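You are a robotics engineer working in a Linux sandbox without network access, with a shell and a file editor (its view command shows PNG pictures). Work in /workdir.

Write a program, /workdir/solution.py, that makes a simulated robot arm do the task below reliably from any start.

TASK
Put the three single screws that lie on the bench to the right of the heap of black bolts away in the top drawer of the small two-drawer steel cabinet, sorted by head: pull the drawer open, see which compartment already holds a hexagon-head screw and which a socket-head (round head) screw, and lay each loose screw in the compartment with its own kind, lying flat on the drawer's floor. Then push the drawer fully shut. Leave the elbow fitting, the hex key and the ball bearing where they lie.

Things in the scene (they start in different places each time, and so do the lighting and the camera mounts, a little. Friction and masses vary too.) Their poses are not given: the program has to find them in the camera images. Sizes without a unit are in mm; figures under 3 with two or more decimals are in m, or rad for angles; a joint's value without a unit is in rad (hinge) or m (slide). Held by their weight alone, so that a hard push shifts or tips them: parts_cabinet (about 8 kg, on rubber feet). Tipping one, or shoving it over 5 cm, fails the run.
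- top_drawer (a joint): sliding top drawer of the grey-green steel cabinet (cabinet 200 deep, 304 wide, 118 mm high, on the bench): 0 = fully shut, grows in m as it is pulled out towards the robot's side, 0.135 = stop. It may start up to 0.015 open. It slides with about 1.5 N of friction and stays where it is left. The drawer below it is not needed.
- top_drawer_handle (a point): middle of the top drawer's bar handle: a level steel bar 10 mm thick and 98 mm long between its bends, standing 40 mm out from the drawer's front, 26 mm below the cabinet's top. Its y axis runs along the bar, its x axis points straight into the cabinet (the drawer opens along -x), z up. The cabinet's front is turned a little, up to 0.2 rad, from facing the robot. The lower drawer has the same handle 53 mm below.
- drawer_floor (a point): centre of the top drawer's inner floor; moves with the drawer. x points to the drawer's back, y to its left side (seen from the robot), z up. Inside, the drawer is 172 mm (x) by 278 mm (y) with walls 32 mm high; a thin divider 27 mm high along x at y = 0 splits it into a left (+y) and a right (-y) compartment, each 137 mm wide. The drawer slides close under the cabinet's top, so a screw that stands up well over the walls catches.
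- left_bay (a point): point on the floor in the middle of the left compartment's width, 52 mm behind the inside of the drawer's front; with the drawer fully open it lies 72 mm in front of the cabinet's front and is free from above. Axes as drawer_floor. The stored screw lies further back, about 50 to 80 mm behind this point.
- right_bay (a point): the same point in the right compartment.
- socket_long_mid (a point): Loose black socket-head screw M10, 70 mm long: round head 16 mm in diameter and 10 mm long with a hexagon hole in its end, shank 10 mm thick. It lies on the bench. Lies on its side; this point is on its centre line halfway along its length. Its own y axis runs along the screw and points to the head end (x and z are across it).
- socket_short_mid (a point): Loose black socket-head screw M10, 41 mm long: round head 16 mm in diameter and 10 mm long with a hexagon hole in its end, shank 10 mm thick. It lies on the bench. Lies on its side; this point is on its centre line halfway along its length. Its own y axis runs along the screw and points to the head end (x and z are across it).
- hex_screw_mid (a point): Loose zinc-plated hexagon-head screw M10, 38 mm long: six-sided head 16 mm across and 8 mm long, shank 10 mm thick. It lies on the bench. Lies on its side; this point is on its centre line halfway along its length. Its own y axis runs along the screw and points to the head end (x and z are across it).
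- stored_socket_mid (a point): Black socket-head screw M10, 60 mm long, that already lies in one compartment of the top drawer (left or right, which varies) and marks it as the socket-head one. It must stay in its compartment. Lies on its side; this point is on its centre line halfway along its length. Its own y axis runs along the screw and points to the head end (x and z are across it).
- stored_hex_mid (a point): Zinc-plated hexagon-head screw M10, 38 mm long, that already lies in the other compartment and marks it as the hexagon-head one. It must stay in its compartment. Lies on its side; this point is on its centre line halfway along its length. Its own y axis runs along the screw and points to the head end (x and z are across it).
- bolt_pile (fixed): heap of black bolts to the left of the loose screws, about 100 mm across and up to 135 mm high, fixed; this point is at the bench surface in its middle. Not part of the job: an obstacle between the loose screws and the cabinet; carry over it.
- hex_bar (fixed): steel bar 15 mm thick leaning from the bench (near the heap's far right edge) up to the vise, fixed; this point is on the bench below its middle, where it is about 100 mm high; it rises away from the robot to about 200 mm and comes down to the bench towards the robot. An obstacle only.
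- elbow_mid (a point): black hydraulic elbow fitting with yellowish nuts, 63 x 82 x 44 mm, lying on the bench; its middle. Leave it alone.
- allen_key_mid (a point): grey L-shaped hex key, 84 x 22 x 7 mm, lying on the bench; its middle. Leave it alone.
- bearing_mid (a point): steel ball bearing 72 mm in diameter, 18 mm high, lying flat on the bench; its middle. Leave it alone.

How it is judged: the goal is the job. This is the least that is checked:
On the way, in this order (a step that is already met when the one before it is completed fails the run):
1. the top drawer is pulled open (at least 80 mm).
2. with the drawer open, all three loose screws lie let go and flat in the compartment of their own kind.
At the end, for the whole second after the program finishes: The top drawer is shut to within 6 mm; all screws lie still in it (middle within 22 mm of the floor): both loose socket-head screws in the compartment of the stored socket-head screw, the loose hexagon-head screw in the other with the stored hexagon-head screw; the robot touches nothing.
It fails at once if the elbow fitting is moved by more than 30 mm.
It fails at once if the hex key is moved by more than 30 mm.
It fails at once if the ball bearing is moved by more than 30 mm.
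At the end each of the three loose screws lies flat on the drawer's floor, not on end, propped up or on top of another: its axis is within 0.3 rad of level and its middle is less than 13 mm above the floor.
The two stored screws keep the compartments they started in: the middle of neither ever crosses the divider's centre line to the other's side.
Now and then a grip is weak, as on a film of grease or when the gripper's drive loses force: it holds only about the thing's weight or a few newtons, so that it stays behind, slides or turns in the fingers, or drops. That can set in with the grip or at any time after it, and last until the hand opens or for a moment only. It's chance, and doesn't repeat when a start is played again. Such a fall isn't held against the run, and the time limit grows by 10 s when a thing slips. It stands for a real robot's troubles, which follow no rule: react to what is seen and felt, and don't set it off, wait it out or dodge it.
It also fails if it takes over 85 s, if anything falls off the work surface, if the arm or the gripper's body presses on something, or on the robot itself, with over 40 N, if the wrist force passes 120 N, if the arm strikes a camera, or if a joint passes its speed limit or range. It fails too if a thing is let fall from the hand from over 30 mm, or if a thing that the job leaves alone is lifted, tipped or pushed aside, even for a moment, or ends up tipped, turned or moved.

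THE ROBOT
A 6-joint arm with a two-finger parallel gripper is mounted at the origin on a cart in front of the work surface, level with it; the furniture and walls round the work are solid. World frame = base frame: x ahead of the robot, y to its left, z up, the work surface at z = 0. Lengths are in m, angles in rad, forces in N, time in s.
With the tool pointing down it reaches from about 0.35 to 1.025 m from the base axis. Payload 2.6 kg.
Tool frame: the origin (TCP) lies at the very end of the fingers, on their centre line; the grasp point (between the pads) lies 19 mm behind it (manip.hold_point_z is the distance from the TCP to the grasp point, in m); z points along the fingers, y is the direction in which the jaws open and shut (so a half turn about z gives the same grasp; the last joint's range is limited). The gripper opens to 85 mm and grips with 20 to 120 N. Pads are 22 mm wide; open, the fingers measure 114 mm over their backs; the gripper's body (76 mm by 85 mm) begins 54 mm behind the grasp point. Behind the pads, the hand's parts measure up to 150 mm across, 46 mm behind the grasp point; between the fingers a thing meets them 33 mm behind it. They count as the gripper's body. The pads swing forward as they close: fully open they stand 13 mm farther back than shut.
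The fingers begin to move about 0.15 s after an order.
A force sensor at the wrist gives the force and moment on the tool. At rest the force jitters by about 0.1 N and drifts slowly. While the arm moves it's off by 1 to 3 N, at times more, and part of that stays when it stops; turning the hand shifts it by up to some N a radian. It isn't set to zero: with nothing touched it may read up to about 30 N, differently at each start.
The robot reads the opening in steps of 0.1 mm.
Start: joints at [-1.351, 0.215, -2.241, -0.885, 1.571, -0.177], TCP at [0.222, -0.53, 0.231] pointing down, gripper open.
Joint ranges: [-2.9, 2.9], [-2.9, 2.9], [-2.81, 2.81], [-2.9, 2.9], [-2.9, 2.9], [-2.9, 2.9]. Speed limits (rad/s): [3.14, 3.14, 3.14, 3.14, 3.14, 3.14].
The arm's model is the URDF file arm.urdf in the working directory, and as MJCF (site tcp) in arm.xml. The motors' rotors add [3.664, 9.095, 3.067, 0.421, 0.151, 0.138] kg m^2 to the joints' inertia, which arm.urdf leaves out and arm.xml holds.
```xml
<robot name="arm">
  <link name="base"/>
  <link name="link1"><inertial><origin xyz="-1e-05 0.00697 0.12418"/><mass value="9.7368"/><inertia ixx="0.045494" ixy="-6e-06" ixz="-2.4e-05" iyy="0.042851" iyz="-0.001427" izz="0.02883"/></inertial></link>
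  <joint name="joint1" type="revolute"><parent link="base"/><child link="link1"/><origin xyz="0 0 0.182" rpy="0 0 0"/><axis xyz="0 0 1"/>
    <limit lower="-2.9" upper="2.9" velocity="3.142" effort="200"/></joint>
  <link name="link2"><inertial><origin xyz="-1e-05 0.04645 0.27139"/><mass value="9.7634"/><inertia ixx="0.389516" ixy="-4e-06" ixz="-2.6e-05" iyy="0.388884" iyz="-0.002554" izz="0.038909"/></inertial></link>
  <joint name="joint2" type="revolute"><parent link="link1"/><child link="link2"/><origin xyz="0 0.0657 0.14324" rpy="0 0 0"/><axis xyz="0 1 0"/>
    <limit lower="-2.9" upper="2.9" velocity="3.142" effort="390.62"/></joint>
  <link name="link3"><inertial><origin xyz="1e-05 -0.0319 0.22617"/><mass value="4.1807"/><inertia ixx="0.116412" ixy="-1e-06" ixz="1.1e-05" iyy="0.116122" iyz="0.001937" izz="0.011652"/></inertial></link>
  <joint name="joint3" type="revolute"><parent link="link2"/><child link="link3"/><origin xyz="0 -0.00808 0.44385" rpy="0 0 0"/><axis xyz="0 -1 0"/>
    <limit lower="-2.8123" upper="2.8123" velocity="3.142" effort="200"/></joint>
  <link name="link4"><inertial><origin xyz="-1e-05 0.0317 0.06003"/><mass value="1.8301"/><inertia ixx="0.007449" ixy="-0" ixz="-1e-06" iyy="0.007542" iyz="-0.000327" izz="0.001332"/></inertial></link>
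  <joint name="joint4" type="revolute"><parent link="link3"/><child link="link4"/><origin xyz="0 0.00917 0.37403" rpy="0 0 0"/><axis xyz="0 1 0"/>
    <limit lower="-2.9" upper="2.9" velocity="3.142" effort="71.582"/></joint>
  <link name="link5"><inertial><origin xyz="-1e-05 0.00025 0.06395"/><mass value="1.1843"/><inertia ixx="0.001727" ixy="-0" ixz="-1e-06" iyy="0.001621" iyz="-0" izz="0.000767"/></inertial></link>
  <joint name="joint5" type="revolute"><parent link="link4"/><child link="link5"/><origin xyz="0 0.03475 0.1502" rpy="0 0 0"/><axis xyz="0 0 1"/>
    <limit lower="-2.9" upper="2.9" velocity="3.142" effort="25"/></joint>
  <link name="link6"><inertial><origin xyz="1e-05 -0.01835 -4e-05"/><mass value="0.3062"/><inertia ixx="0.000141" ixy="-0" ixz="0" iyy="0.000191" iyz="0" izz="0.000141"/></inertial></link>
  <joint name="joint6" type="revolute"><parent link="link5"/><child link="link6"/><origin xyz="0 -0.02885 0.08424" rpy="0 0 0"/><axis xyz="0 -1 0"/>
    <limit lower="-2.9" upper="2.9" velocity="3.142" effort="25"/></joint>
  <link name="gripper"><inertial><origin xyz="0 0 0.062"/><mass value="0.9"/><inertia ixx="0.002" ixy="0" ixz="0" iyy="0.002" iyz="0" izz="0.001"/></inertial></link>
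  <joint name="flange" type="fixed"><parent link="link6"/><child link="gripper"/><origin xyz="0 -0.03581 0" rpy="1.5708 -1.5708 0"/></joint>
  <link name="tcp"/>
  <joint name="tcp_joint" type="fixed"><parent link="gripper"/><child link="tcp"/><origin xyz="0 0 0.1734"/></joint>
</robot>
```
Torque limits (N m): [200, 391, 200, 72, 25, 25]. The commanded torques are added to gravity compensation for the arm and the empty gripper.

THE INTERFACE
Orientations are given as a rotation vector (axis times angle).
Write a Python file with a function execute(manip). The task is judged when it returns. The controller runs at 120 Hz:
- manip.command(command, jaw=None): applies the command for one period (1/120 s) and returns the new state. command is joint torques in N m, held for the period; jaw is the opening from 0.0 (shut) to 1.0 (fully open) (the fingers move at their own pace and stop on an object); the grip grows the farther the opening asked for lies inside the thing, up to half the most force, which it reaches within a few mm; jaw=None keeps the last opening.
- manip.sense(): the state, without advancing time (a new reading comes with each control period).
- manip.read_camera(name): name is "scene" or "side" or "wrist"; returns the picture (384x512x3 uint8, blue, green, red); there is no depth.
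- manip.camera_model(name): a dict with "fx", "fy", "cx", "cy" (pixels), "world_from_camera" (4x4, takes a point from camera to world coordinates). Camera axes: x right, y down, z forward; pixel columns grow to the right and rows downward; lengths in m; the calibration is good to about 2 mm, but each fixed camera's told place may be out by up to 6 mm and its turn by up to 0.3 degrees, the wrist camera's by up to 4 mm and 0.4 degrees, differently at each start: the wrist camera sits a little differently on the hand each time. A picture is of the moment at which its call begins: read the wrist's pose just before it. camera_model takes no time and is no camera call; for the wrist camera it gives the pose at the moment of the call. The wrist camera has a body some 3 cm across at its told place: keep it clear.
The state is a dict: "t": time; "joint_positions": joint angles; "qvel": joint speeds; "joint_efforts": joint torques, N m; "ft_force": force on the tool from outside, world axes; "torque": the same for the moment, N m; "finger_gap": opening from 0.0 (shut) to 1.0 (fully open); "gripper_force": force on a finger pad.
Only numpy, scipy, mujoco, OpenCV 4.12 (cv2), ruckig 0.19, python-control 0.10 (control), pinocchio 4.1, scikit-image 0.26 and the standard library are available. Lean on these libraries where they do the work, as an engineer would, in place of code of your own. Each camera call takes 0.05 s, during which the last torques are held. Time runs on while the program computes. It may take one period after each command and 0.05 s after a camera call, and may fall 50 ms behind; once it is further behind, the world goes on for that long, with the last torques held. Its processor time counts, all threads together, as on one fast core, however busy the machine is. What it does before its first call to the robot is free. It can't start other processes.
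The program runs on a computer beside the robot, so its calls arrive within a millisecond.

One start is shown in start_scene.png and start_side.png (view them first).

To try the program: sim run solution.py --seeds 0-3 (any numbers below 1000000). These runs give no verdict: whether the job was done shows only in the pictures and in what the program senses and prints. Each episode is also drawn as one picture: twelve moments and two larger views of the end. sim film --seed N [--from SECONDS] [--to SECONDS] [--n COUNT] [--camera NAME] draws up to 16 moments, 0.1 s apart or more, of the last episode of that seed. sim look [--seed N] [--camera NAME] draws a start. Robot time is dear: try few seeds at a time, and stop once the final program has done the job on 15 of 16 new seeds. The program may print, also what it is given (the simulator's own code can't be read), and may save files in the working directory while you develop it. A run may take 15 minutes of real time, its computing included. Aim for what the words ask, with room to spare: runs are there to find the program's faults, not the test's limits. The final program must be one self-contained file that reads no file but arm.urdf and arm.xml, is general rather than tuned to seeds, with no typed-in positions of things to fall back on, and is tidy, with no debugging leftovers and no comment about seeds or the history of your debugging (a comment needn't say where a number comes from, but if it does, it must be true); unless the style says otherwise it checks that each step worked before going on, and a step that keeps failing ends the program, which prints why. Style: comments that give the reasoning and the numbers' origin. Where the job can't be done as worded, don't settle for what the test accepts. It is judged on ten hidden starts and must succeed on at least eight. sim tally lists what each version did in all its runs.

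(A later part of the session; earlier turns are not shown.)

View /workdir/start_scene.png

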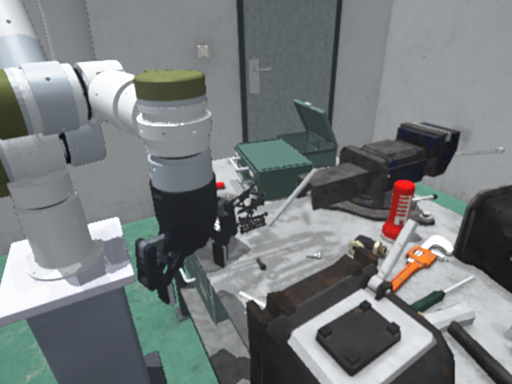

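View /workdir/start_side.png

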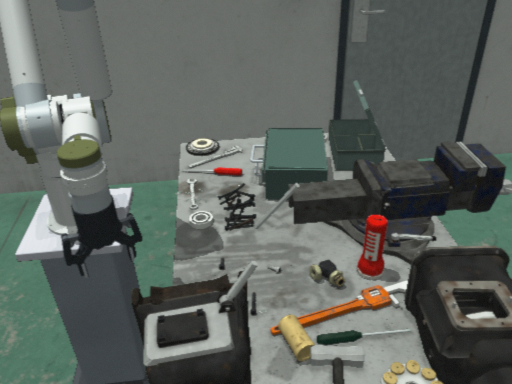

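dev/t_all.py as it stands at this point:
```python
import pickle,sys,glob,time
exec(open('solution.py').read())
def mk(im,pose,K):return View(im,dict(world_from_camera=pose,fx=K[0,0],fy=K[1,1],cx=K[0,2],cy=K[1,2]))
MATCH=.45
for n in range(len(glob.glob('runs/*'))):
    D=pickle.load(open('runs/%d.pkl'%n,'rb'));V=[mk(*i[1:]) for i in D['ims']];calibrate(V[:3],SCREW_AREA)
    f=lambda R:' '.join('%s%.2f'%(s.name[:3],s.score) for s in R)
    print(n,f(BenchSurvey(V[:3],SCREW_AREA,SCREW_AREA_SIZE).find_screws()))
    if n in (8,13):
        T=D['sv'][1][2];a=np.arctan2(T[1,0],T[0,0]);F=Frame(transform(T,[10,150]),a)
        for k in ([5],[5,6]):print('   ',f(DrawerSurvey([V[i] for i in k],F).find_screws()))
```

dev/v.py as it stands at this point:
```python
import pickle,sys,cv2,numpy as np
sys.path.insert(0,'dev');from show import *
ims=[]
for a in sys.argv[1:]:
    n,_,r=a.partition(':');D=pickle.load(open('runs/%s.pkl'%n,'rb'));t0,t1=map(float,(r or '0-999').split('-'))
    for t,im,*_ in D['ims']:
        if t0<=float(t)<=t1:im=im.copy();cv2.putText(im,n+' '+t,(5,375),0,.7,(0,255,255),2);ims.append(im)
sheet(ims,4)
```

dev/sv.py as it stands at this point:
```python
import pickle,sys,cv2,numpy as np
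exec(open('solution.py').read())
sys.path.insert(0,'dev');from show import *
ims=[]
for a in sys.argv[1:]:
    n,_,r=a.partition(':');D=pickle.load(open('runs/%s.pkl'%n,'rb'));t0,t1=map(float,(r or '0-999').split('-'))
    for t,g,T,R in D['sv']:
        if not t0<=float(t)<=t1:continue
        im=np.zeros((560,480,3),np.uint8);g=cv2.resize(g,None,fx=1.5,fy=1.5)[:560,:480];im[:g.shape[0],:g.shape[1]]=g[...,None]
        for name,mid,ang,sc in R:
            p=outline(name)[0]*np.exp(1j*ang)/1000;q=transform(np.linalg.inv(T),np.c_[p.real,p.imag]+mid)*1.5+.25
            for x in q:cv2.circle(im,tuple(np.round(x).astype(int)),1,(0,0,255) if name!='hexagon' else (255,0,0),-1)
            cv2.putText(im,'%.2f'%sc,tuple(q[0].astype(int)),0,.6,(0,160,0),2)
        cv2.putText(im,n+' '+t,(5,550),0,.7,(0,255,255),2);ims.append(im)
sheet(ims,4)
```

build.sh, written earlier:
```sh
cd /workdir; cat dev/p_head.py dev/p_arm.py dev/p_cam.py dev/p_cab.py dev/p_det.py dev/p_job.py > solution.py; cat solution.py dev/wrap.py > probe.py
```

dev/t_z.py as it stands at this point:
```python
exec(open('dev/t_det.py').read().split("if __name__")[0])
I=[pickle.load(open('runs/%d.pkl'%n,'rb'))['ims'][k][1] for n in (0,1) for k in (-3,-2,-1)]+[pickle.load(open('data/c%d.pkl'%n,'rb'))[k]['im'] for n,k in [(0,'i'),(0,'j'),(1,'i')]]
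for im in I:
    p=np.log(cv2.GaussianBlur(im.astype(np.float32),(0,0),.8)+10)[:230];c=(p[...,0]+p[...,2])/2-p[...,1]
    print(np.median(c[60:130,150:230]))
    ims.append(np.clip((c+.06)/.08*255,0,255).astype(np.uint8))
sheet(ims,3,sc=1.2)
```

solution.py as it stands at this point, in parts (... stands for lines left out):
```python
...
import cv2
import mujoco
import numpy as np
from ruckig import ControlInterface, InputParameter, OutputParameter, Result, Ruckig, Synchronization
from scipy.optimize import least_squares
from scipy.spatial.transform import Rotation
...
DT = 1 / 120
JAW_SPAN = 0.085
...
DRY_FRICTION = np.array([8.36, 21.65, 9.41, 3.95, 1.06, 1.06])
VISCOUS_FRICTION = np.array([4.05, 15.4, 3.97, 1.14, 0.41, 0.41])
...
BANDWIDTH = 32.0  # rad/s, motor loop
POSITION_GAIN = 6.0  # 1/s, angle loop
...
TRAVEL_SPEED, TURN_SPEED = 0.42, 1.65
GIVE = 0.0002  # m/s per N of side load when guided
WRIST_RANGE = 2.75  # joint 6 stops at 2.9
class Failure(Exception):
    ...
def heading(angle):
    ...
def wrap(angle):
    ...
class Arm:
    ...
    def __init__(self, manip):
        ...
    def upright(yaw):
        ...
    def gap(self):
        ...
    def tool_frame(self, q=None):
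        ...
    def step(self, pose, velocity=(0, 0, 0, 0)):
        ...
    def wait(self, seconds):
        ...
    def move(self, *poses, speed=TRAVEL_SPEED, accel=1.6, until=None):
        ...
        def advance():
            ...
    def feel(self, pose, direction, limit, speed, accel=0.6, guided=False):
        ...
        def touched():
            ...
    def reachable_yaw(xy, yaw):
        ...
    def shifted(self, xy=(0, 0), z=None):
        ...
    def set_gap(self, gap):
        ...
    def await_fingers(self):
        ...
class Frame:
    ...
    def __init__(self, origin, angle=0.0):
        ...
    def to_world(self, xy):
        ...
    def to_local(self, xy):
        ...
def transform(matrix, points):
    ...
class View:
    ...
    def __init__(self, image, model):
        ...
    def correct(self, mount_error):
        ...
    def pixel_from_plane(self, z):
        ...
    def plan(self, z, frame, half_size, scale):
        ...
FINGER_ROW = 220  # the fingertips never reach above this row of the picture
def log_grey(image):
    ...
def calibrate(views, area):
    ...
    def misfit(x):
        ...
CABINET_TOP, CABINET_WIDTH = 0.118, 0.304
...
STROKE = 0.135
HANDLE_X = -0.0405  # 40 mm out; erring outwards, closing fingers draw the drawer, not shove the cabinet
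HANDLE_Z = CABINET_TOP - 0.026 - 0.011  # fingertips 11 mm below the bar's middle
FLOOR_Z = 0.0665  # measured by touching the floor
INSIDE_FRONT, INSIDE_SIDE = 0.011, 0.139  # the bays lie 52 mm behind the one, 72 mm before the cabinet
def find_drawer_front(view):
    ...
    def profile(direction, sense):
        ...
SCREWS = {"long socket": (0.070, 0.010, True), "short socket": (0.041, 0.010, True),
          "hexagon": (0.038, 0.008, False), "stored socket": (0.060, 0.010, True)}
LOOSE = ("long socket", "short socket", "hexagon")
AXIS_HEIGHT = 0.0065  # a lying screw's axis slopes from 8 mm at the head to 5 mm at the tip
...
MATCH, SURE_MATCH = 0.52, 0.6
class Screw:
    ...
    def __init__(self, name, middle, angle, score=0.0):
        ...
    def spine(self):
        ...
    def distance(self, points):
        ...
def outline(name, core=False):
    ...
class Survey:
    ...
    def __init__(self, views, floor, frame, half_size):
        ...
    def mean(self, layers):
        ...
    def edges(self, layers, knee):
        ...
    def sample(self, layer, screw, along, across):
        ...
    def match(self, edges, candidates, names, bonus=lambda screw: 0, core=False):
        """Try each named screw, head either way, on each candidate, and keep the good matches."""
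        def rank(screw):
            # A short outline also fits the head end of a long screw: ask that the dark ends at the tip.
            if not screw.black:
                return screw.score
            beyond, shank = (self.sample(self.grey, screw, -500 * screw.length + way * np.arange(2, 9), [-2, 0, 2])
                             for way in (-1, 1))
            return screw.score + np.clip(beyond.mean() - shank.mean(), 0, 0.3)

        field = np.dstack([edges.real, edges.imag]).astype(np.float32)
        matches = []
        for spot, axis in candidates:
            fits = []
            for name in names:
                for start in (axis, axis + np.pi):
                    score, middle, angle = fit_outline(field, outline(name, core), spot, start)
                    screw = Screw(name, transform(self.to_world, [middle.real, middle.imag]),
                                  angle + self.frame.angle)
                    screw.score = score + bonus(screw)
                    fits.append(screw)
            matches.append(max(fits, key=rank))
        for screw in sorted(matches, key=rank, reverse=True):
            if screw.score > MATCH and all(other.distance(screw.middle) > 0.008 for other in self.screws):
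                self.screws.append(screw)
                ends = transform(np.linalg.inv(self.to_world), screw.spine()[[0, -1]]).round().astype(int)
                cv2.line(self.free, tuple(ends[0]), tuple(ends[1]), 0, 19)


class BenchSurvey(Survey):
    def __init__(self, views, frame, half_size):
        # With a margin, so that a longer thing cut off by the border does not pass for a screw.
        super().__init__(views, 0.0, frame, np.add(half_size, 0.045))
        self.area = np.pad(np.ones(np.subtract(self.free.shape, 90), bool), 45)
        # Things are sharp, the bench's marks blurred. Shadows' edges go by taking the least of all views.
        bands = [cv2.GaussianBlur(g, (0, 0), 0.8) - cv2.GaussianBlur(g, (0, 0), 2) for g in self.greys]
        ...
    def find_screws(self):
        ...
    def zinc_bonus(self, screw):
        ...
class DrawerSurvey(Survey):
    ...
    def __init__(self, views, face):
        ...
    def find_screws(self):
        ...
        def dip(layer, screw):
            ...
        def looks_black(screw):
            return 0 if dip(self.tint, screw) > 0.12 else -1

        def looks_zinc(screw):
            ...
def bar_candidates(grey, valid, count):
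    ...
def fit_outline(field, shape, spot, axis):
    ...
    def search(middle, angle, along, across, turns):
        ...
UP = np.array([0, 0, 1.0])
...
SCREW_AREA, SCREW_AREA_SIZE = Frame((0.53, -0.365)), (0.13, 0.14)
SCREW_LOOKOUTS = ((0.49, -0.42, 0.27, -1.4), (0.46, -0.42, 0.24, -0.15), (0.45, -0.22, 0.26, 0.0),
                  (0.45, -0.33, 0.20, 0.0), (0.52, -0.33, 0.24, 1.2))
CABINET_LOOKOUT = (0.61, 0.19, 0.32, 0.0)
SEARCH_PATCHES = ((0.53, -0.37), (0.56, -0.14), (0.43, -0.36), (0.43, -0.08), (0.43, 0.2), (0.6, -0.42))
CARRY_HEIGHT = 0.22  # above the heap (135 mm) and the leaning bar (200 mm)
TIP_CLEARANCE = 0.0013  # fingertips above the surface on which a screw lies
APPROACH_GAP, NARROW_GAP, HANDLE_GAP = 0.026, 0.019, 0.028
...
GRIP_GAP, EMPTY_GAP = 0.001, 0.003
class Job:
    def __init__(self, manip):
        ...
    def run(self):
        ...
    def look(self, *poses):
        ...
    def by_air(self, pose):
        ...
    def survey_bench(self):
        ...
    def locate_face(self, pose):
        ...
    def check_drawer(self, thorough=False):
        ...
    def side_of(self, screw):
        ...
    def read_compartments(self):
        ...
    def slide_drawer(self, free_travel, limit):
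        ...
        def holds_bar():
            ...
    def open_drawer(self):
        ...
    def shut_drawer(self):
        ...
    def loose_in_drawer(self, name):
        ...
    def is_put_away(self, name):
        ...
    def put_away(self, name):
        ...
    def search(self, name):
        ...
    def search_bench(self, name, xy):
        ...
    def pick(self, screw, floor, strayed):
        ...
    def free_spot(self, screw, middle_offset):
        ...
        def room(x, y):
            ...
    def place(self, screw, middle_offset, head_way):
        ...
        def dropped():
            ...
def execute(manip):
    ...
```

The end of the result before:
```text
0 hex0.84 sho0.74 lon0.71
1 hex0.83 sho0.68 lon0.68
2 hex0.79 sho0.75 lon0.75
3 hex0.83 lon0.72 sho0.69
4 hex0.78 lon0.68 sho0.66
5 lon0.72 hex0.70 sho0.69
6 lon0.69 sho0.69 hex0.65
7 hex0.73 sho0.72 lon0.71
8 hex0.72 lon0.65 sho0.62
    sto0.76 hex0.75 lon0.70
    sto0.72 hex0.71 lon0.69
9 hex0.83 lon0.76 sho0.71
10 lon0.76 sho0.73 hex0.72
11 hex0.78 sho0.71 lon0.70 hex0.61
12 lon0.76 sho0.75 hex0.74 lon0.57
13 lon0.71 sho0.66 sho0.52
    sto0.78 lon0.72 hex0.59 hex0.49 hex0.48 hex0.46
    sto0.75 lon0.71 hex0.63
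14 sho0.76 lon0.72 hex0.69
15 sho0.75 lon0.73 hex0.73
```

```bash
cd /workdir; python - <<'E'
s=open('dev/p_det.py').read()
a=s.index("            if screw.score > MATCH and all(");b=s.index("class BenchSurvey")
s=s[:a]+'''            # A doubtful black match may be the shadow of the zinc screw, and must not hide it.
            rivals = [s for s in self.screws if s.black == screw.black or s.score > SURE_MATCH]
            if screw.score < MATCH or any(rival.distance(screw.middle) < 0.008 for rival in rivals):
                continue
            self.screws.append(screw)
            if screw.score > SURE_MATCH:
                ends = transform(np.linalg.inv(self.to_world), screw.spine()[[0, -1]]).round().astype(int)
                cv2.line(self.free, tuple(ends[0]), tuple(ends[1]), 0, 19)


'''+s[b:]
s=s.replace("0.52, 0.6\n","0.55, 0.6\n")
open('dev/p_det.py','w').write(s)
E
cat > dev/inject.py <<'E'
    import json
    plan=json.load(open('dev/plan.json'));mode=plan['modes'][len(_os.listdir('runs'))-plan['n0']];print('MODE',mode)
    st=dict(cur=None,t0=None);_place=Job.place;_step=Arm.step
    def place(s,sc,*a):
        st['cur']=mode.pop(sc.name[:3],None);st['t0']=None
        r=_place(s,sc,*a);st['cur']=None;return r
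    def step(s,*a):
        c=st['cur'];keep=s.jaw
        if c:
            if st['t0'] is None and eval(c[0],dict(x=s.pose[0],y=s.pose[1],z=s.pose[2])):st['t0']=s.state['t'];print(T(),'INJECT',c,s.pose)
            if st['t0'] is not None and s.state['t']<st['t0']+c[2]:s.jaw=c[1]/JAW_SPAN
        _step(s,*a);s.jaw=keep
    Job.place=place;Arm.step=step
E
cat > dev/inj.sh <<'E'
cd /workdir; sh dev/build.sh; python - "$1" <<'P'
import json,os,sys
json.dump(dict(n0=len(os.listdir('runs')),modes=json.loads(sys.argv[1])),open('dev/plan.json','w'))
open('probe.py','w').write(open('solution.py').read()+open('dev/wrap.py').read().replace('    #HOOKS\n',open('dev/inject.py').read()))
P
for s in $2; do sim run probe.py --seeds $s; done
E
sh dev/build.sh; python dev/t_all.py | sed -n 14,18p
sh dev/inj.sh '[{"lon":["z>0.02",0.016,0.2],"hex":["z>0.1",0.016,0.2]},{"sho":["y>0.03",0.016,0.2],"lon":["z>0.1",0.0102,0.25]},{"hex":["y>-0.17",0.016,0.2],"sho":["z>0.1",0.0102,0.2]}]' "20 25 28"
```

```text
11 hex0.78 sho0.71 lon0.70 hex0.61
12 lon0.76 sho0.75 hex0.74 lon0.57
13 hex0.79 lon0.71 sho0.66 hex0.58 sho0.52
    sto0.78 lon0.72 hex0.59 hex0.49 hex0.48 hex0.46
    sto0.75 lon0.71 hex0.63
seed 20: ran (67.75 s, 1.22 s of it while the program computed)
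  peaks (forces smoothed over 0.04 s; joint_speed as a share of its limit): {'wrist_N': 8.45, 'joint_speed': 0.58}
  printed:
    MODE {'lon': ['z>0.02', 0.016, 0.2], 'hex': ['z>0.1', 0.016, 0.2]}
    3.7 see hexagon 0.72 | long socket 0.65 | short socket 0.62
    5.4 face [0.6156 0.1749] 0.008
    11.8 slide True [0.4858 0.1739] travel 0.1298 
    14.5 see stored socket 0.72 | hexagon 0.70
    18.2 pick long socket [ 0.512 -0.442] yaw -1.01 gap 0.0064 F 59 True
    18.5 INJECT ['z>0.02', 0.016, 0.2] [ 0.5142 -0.4453  0.0204 -1.0067]
    19.2 DROP at [ 0.5142 -0.4453] [ 0.5142 -0.4453  0.22   -1.0067]
    The long socket screw is not in the hand; looking for it.
    21.6 see hexagon 0.80 | long socket 0.65 | short socket 0.61
    25.4 pick long socket [ 0.5153 -0.4452] yaw -0.96 gap 0.0064 F 59 True
    31.5 see hexagon 0.72 | stored socket 0.72 | long socket 0.68
    35.1 pick short socket [ 0.4395 -0.2685] yaw -1.91 gap 0.0070 F 59 True
    41.1 see hexagon 0.73 | short socket 0.73 | stored socket 0.72 | long socket 0.68
    44.9 pick hexagon [ 0.589  -0.3547] yaw -1.76 gap 0.0070 F 59 True
    45.4 INJECT ['z>0.1', 0.016, 0.2] [ 0.5882 -0.3587  0.1029 -1.7558]
    46.4 DROP at [ 0.5839 -0.3395] [ 0.5774 -0.2223  0.22   -1.3285]
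    The hexagon screw is not in the hand; looking for it.
    48.9 see hexagon 0.75 | hexagon 0.57
    52.9 pick hexagon [ 0.5816 -0.4076] yaw 1.23 gap 0.0070 F 60 True
    59.3 see hexagon 0.74 | short socket 0.73 | stored socket 0.72 | hexagon 0.72 | long socket 0.69
    65.7 slide True [0.6211 0.175 ] travel 0.1353 
    Done: the three screws are put away and the drawer is shut.
    file 16 maxq6 1.99
seed 20 drawn, picture: /workdir/pics/film_30_20.png
1 run
seed 25: ran (69.93 s, 2.28 s of it while the program computed)
  peaks (forces smoothed over 0.04 s; joint_speed as a share of its limit): {'wrist_N': 23.38, 'joint_speed': 0.57}
  printed:
    MODE {'sho': ['y>0.03', 0.016, 0.2], 'lon': ['z>0.1', 0.0102, 0.25]}
    3.7 see hexagon 0.79 | long socket 0.71 | short socket 0.66 | hexagon 0.58
    5.4 face [0.6148 0.1342] -0.052
    11.9 slide True [0.4824 0.1411] travel 0.1326 
    14.6 see stored socket 0.76 | hexagon 0.63
    18.3 pick long socket [ 0.5945 -0.3426] yaw -2.36 gap 0.0064 F 59 True
    18.8 INJECT ['z>0.1', 0.0102, 0.25] [ 0.5917 -0.3454  0.1029 -2.3562]
    19.8 DROP at [ 0.5867 -0.3222] [ 0.5796 -0.1925  0.22   -1.7827]
    The long socket screw is not in the hand; looking for it.
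    22.7 see hexagon 0.86 | long socket 0.69 | hexagon 0.61 | hexagon 0.57
    27.3 pick long socket [ 0.5855 -0.3566] yaw -2.33 gap 0.0064 F 59 True
    33.6 see stored socket 0.76 | long socket 0.70 | hexagon 0.64
    37.0 pick short socket [ 0.4513 -0.2833] yaw -1.71 gap 0.0070 F 59 True
    38.7 INJECT ['y>0.03', 0.016, 0.2] [ 0.5119  0.032   0.22   -0.6017]
    39.5 DROP at [0.5387 0.1789] [ 0.5414  0.1819  0.1609 -0.0496]
    The short socket screw is not in the hand; looking for it.
    41.5 see stored socket 0.75 | long socket 0.69 | hexagon 0.62
    43.7 see stored socket 0.75 | long socket 0.69 | hexagon 0.63
    45.5 see hexagon 0.72 | short socket 0.55
    48.4 CONTACT [ 0.3901  0.3459  0.0168 -0.1577] target z 0.0013
    48.8 pick short socket [0.3856 0.3466] yaw -0.16 gap 0.0191 F 0 False
    The short socket screw is not in the hand; looking for it.
    51.5 see stored socket 0.75 | long socket 0.69 | hexagon 0.59
    53.7 see stored socket 0.75 | long socket 0.69 | hexagon 0.65
    55.4 see hexagon 0.71 | short socket 0.55 | long socket 0.55
    58.3 CONTACT [ 0.3901  0.3459  0.0168 -0.1577] target z 0.0013
    58.7 pick short socket [0.3856 0.3466] yaw -0.16 gap 0.0191 F 0 False
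    The short socket screw is not in the hand; looking for it.
    61.4 see stored socket 0.75 | long socket 0.69 | hexagon 0.61
    63.6 see stored socket 0.75 | long socket 0.69 | hexagon 0.64
    65.4 see hexagon 0.71 | short socket 0.55
    68.2 CONTACT [ 0.3901  0.3459  0.0168 -0.1577] target z 0.0013
    68.6 pick short socket [0.3856 0.3466] yaw -0.16 gap 0.0191 F 0 False
    The short socket screw is not in the hand; looking for it.
    Stopped: the short socket screw could not be put away in four tries.
    WEAK 18.97-19.24
    file 17 maxq6 1.68
seed 25 drawn, picture: /workdir/pics/film_31_25.png
1 run
seed 28: ran (68.53 s, 1.19 s of it while the program computed)
  peaks (forces smoothed over 0.04 s; joint_speed as a share of its limit): {'wrist_N': 9.16, 'joint_speed': 0.6}
  printed:
    MODE {'hex': ['y>-0.17', 0.016, 0.2], 'sho': ['z>0.1', 0.0102, 0.2]}
    3.7 see hexagon 0.79 | long socket 0.74 | short socket 0.74
    5.4 face [0.637  0.2364] -0.184
    11.8 slide True [0.5068 0.2607] travel 0.1325 
    14.5 see stored socket 0.77 | hexagon 0.60
    18.4 pick long socket [ 0.4868 -0.4287] yaw -0.91 gap 0.0064 F 59 True
    25.1 see long socket 0.80 | stored socket 0.77 | hexagon 0.64
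    28.8 pick short socket [ 0.4894 -0.2889] yaw -0.42 gap 0.0070 F 59 True
    29.2 INJECT ['z>0.1', 0.0102, 0.2] [ 0.4935 -0.2907  0.1029 -0.4177]
    30.1 DROP at [ 0.4995 -0.2786] [ 0.5115 -0.1848  0.22   -0.3643]
    The short socket screw is not in the hand; looking for it.
    32.1 see hexagon 0.85 | short socket 0.75 | hexagon 0.58
    35.7 pick short socket [ 0.5195 -0.3005] yaw -0.37 gap 0.0070 F 60 True
    42.0 see short socket 0.81 | long socket 0.80 | stored socket 0.77 | hexagon 0.63
    45.8 pick hexagon [ 0.6027 -0.3633] yaw -1.04 gap 0.0070 F 59 True
    47.2 INJECT ['y>-0.17', 0.016, 0.2] [ 0.5848 -0.168   0.22   -0.7161]
    48.0 DROP at [0.5705 0.0199] [ 0.5639  0.1065  0.22   -0.3483]
    The hexagon screw is not in the hand; looking for it.
    50.0 see hexagon 0.78 | hexagon 0.60
    54.2 pick hexagon [0.6547 0.0233] yaw 1.67 gap 0.0070 F 60 True
    60.1 see short socket 0.81 | long socket 0.80 | stored socket 0.77 | hexagon 0.73 | hexagon 0.64
    66.5 slide True [0.6398 0.2359] travel 0.1353 
    Done: the three screws are put away and the drawer is shut.
    WEAK 29.38-29.60
    file 18 maxq6 1.80
seed 28 drawn, picture: /workdir/pics/film_32_28.png
1 run
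```

```bash
cd /workdir; python dev/v.py 17:40-46; cp pics/z.png pics/y.png; python dev/sv.py 17:22-23 17:41-46 18:50-51; sim film --seed 25 --from 38.7 --to 40.5 --camera side
```

View /workdir/pics/y.png

View /workdir/pics/z.png

```text
picture: /workdir/pics/part_0_25.png
```

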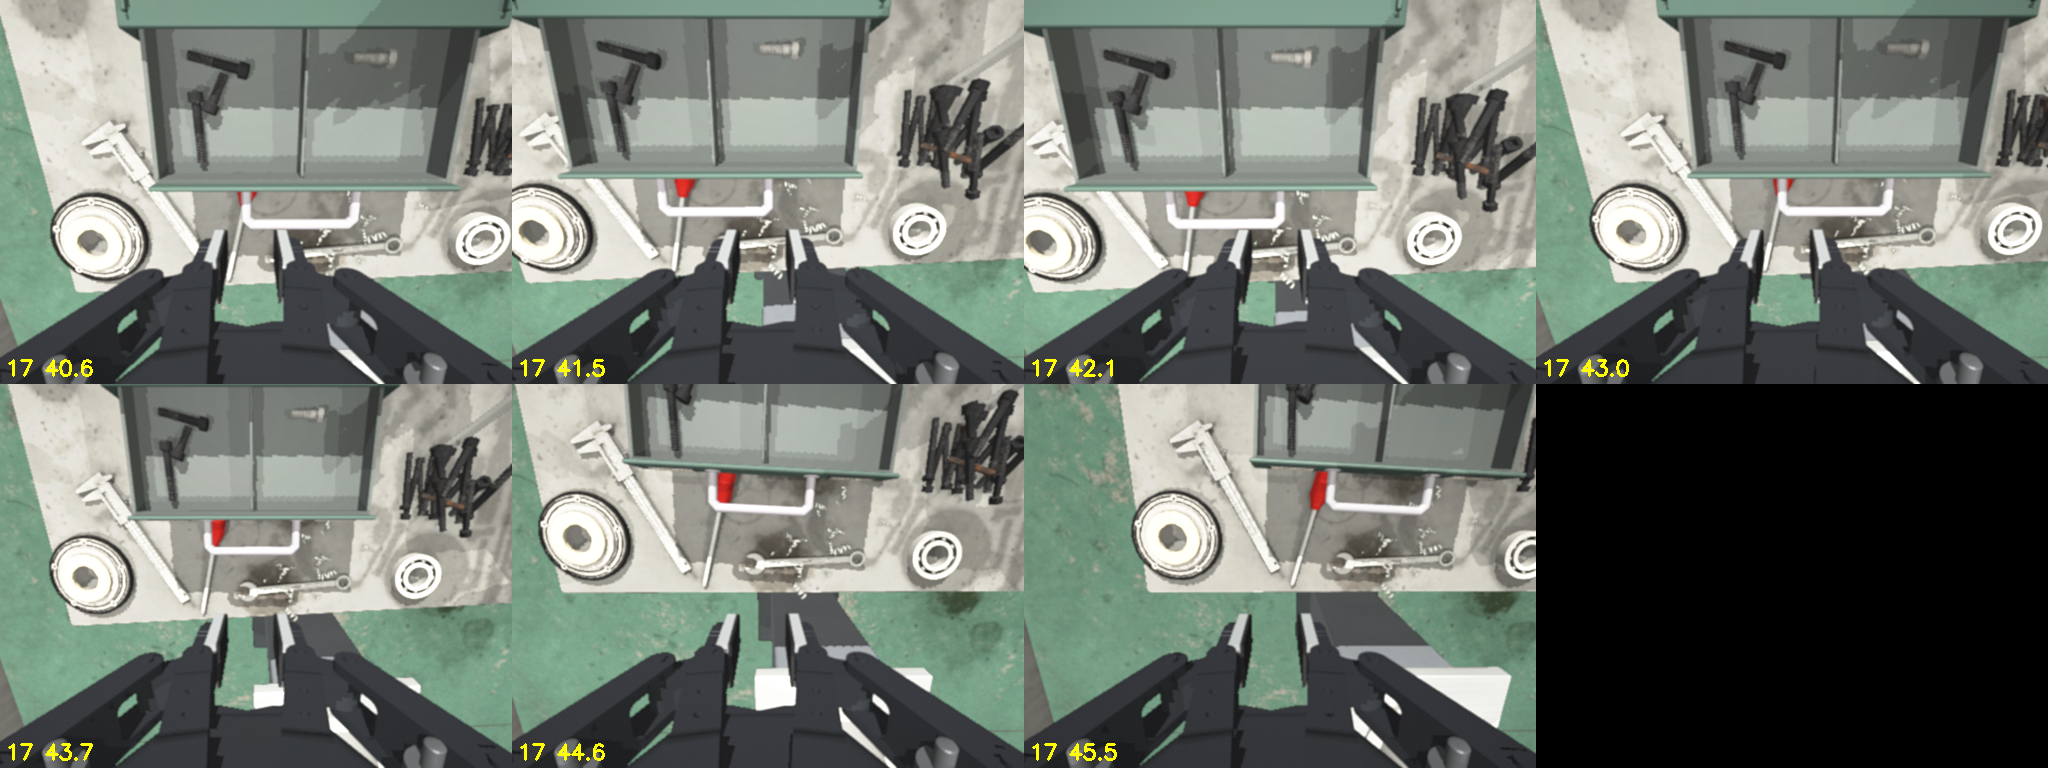

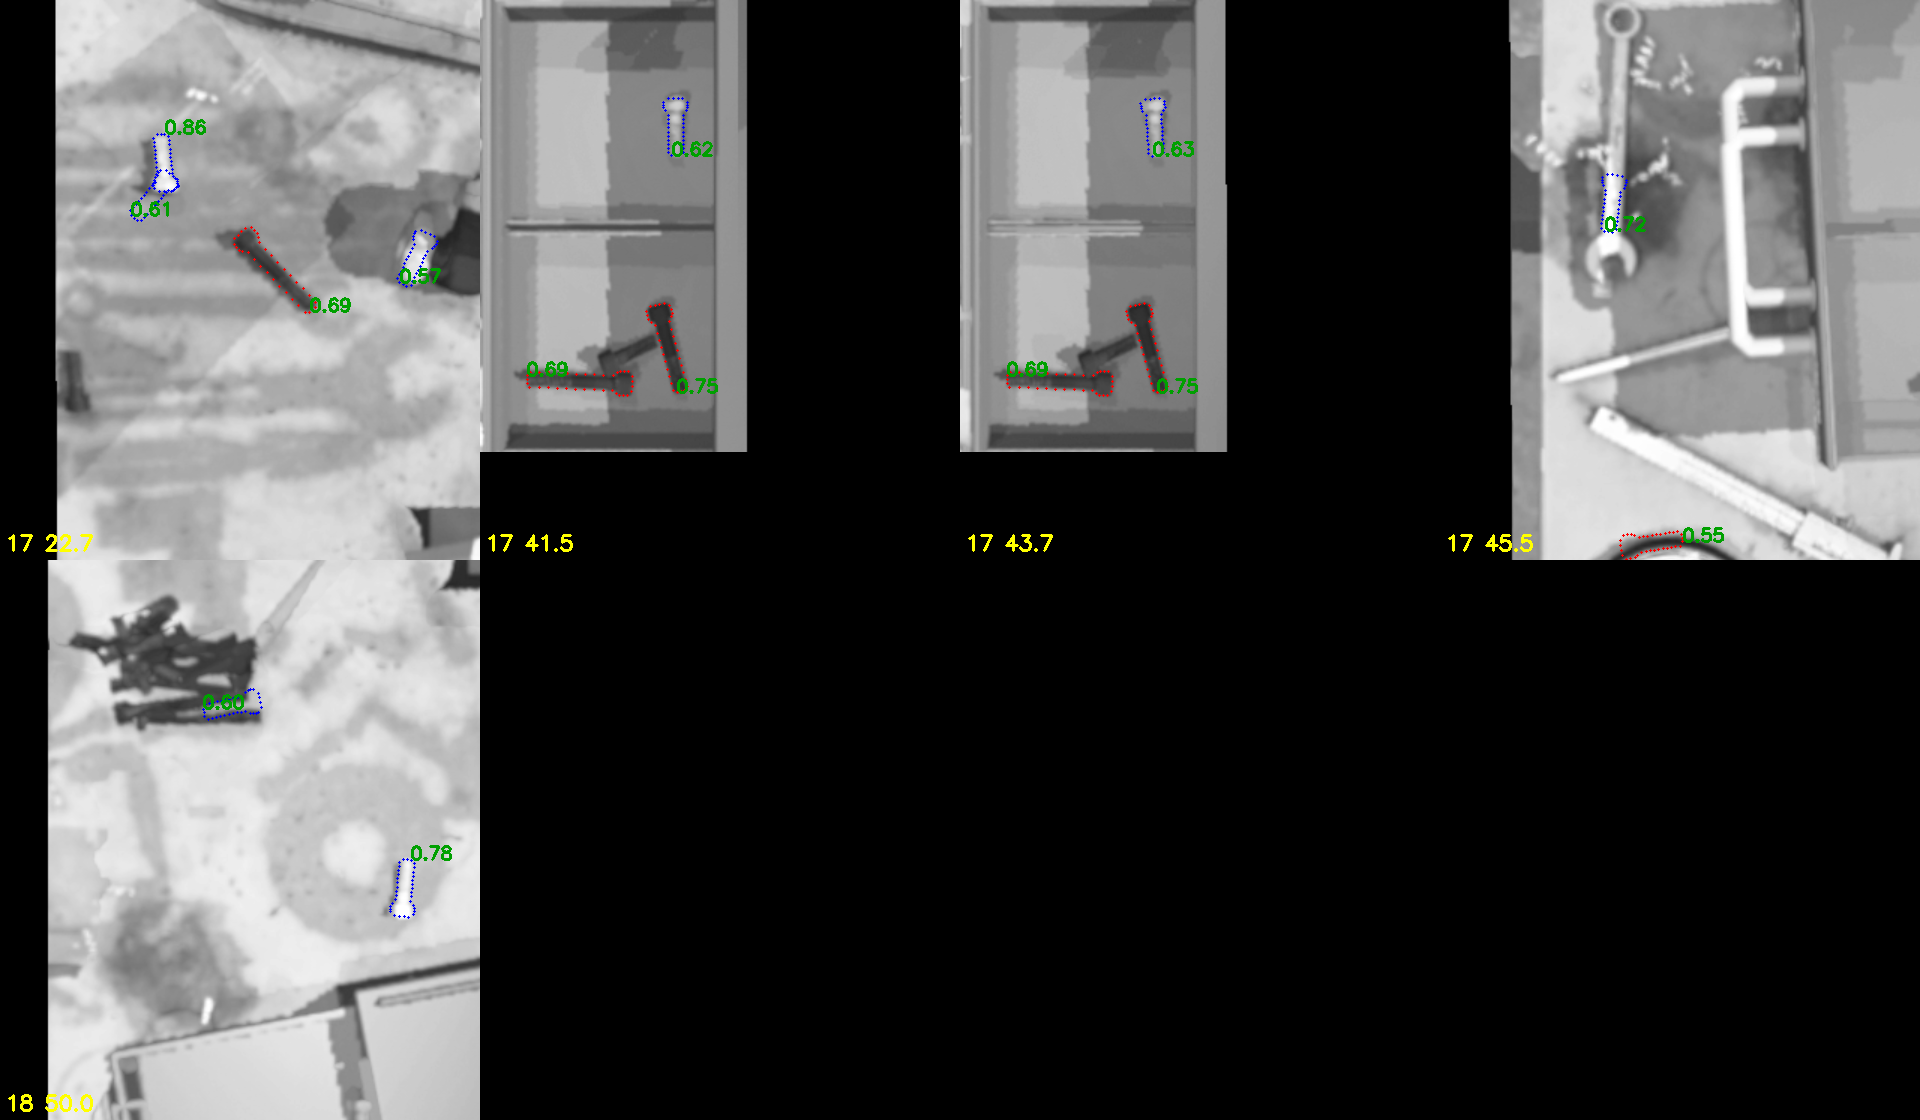

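```bash
cd /workdir; python - <<'E'
s=open('dev/p_det.py').read()
s=s.replace('''            return 0 if dip(self.tint, screw) > 0.12 else -1
''','''            # A clear dip in both makes up for the edges lost where screws touch.
            lesser = min(dip(self.tint, screw), dip(self.grey, screw))
            screw.dbg=(dip(self.tint, screw), dip(self.grey, screw))
            return np.clip(lesser - 0.2, -0.1, 0.12) if lesser > 0.1 else -1
''')
open('dev/p_det.py','w').write(s)
E
cat > dev/t_all2.py <<'E'
import pickle,sys,glob,time
exec(open('solution.py').read())
def mk(im,pose,K):
    v=View(im,dict(world_from_camera=pose,fx=K[0,0],fy=K[1,1],cx=K[0,2],cy=K[1,2]));return v
MATCH=.42
for n in map(int,sys.argv[1:]):
    D=pickle.load(open('runs/%d.pkl'%n,'rb'));I=D['ims']
    f=lambda R:' '.join('%s%.2f'%(s.name[:3],s.score)+('(%.2f %.2f)'%s.dbg if hasattr(s,'dbg') else '') for s in R)
    for t,g,T,R in D['sv']:
        if g.shape!=(301,201):continue
        F=Frame(transform(T,[10,150]),np.arctan2(T[1,0],T[0,0]));k=max(i for i in range(len(I)) if float(I[i][0])<=float(t))
        V=[mk(*i[1:]) for i in I[k-(n>=16):k+1]];print(n,t,f(DrawerSurvey(V,F).find_screws()))
E
sh dev/build.sh; python dev/t_all2.py 1 4 7 8 11 13 14 16 17 18
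```

```text
4 13.5 sto0.86(0.38 0.66) hex0.69 hex0.44
4 22.4 sto0.89(0.39 0.71) lon0.80(0.24 0.81) hex0.73
4 32.8 sto0.88(0.41 0.68) lon0.87(0.32 0.79) sho0.79(0.31 0.32) hex0.74
4 41.7 sho0.87(0.40 0.63) lon0.85(0.43 0.76) sto0.81(0.44 0.64) hex0.70 hex0.68
7 13.0 sto0.92(0.88 0.90) hex0.68 hex0.47
7 22.3 sto0.94(0.78 0.96) lon0.90(0.76 1.03) hex0.67 hex0.51
7 31.0 lon0.93(0.74 0.91) sto0.92(0.84 0.91) sho0.87(0.68 0.60) hex0.68 hex0.53
7 40.2 lon0.92(0.88 0.88) sho0.91(0.74 0.85) sto0.86(0.84 0.87) hex0.72 hex0.71 hex0.57 hex0.55 hex0.53
8 13.7 sto0.86(0.68 0.83) hex0.74 hex0.44
8 22.8 sto0.88(0.52 0.80) lon0.82(0.59 0.61) hex0.75
8 23.8 lon0.84(0.78 0.84) lon0.82(0.74 0.59) hex0.73 hex0.50 hex0.49 hex0.45 hex0.44
11 13.4 sto0.88(0.80 0.70) hex0.62 hex0.46 hex0.45 hex0.44
11 22.7 sto0.91(0.71 0.73) lon0.89(0.74 0.65) hex0.68
11 31.1 sto0.89(0.71 0.70) lon0.88(0.76 0.64) sho0.85(0.78 0.47) hex0.64 hex0.45
11 40.3 lon0.88(0.75 0.51) sho0.86(0.73 0.43) sto0.82(0.75 0.64) hex0.65 hex0.61 hex0.56 hex0.54
13 13.7 sto0.88(0.63 0.87) hex0.66 hex0.60
13 22.9 sto0.90(0.60 0.87) lon0.84(0.88 0.82) hex0.59 hex0.49 hex0.48 hex0.46
13 23.9 sto0.85(0.60 0.85) lon0.83(0.93 0.85) hex0.67 hex0.49
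14 13.3 sto0.93(0.83 0.94) hex0.75
14 22.3 sto0.94(0.71 0.77) lon0.92(0.73 0.93) hex0.71 hex0.65
14 32.4 lon0.93(0.73 0.98) sto0.93(0.85 0.72) sho0.92(0.72 0.76) hex0.73 hex0.47 hex0.45
14 41.5 lon0.95(0.92 1.01) sho0.93(0.66 0.64) sto0.88(0.83 0.94) hex0.77 hex0.67 hex0.57
16 14.5 sto0.84(0.67 0.81) hex0.70 hex0.43
16 31.5 sto0.84(0.62 0.80) lon0.80(0.68 0.58) hex0.72
16 41.1 sho0.85(0.66 0.45) sto0.84(0.65 0.80) lon0.80(0.69 0.57) hex0.73
16 59.3 sho0.85(0.60 0.50) sto0.84(0.65 0.81) lon0.81(0.64 0.63) hex0.74 hex0.72
17 14.6 sto0.88(0.61 0.88) hex0.63
17 33.6 sto0.88(0.62 0.88) lon0.82(0.90 0.83) hex0.64
17 41.5 sto0.87(0.61 0.73) lon0.81(0.88 0.75) hex0.62 sho0.61(0.57 0.51) hex0.42
17 43.7 sto0.88(0.66 0.74) lon0.80(0.81 0.75) hex0.62 sho0.60(0.64 0.52)
17 51.5 sto0.87(0.63 0.73) lon0.81(0.89 0.81) sho0.61(0.59 0.48) hex0.59
17 53.7 sto0.88(0.63 0.73) lon0.81(0.84 0.75) hex0.65 sho0.61(0.65 0.51) hex0.45
17 61.4 sto0.87(0.61 0.73) lon0.81(0.92 0.82) sho0.61(0.58 0.49) hex0.61
17 63.6 sto0.88(0.69 0.76) lon0.80(0.84 0.76) hex0.63 sho0.60(0.64 0.53) hex0.42
18 14.5 sto0.89(0.77 0.91) hex0.60
18 25.1 lon0.92(0.82 1.02) sto0.89(0.74 0.90) hex0.64
18 42.0 sho0.93(0.69 0.89) lon0.92(0.88 1.01) sto0.89(0.69 0.91) hex0.63
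18 60.1 sho0.93(0.66 0.91) lon0.92(0.83 1.00) sto0.89(0.74 0.89) hex0.73 hex0.64
```

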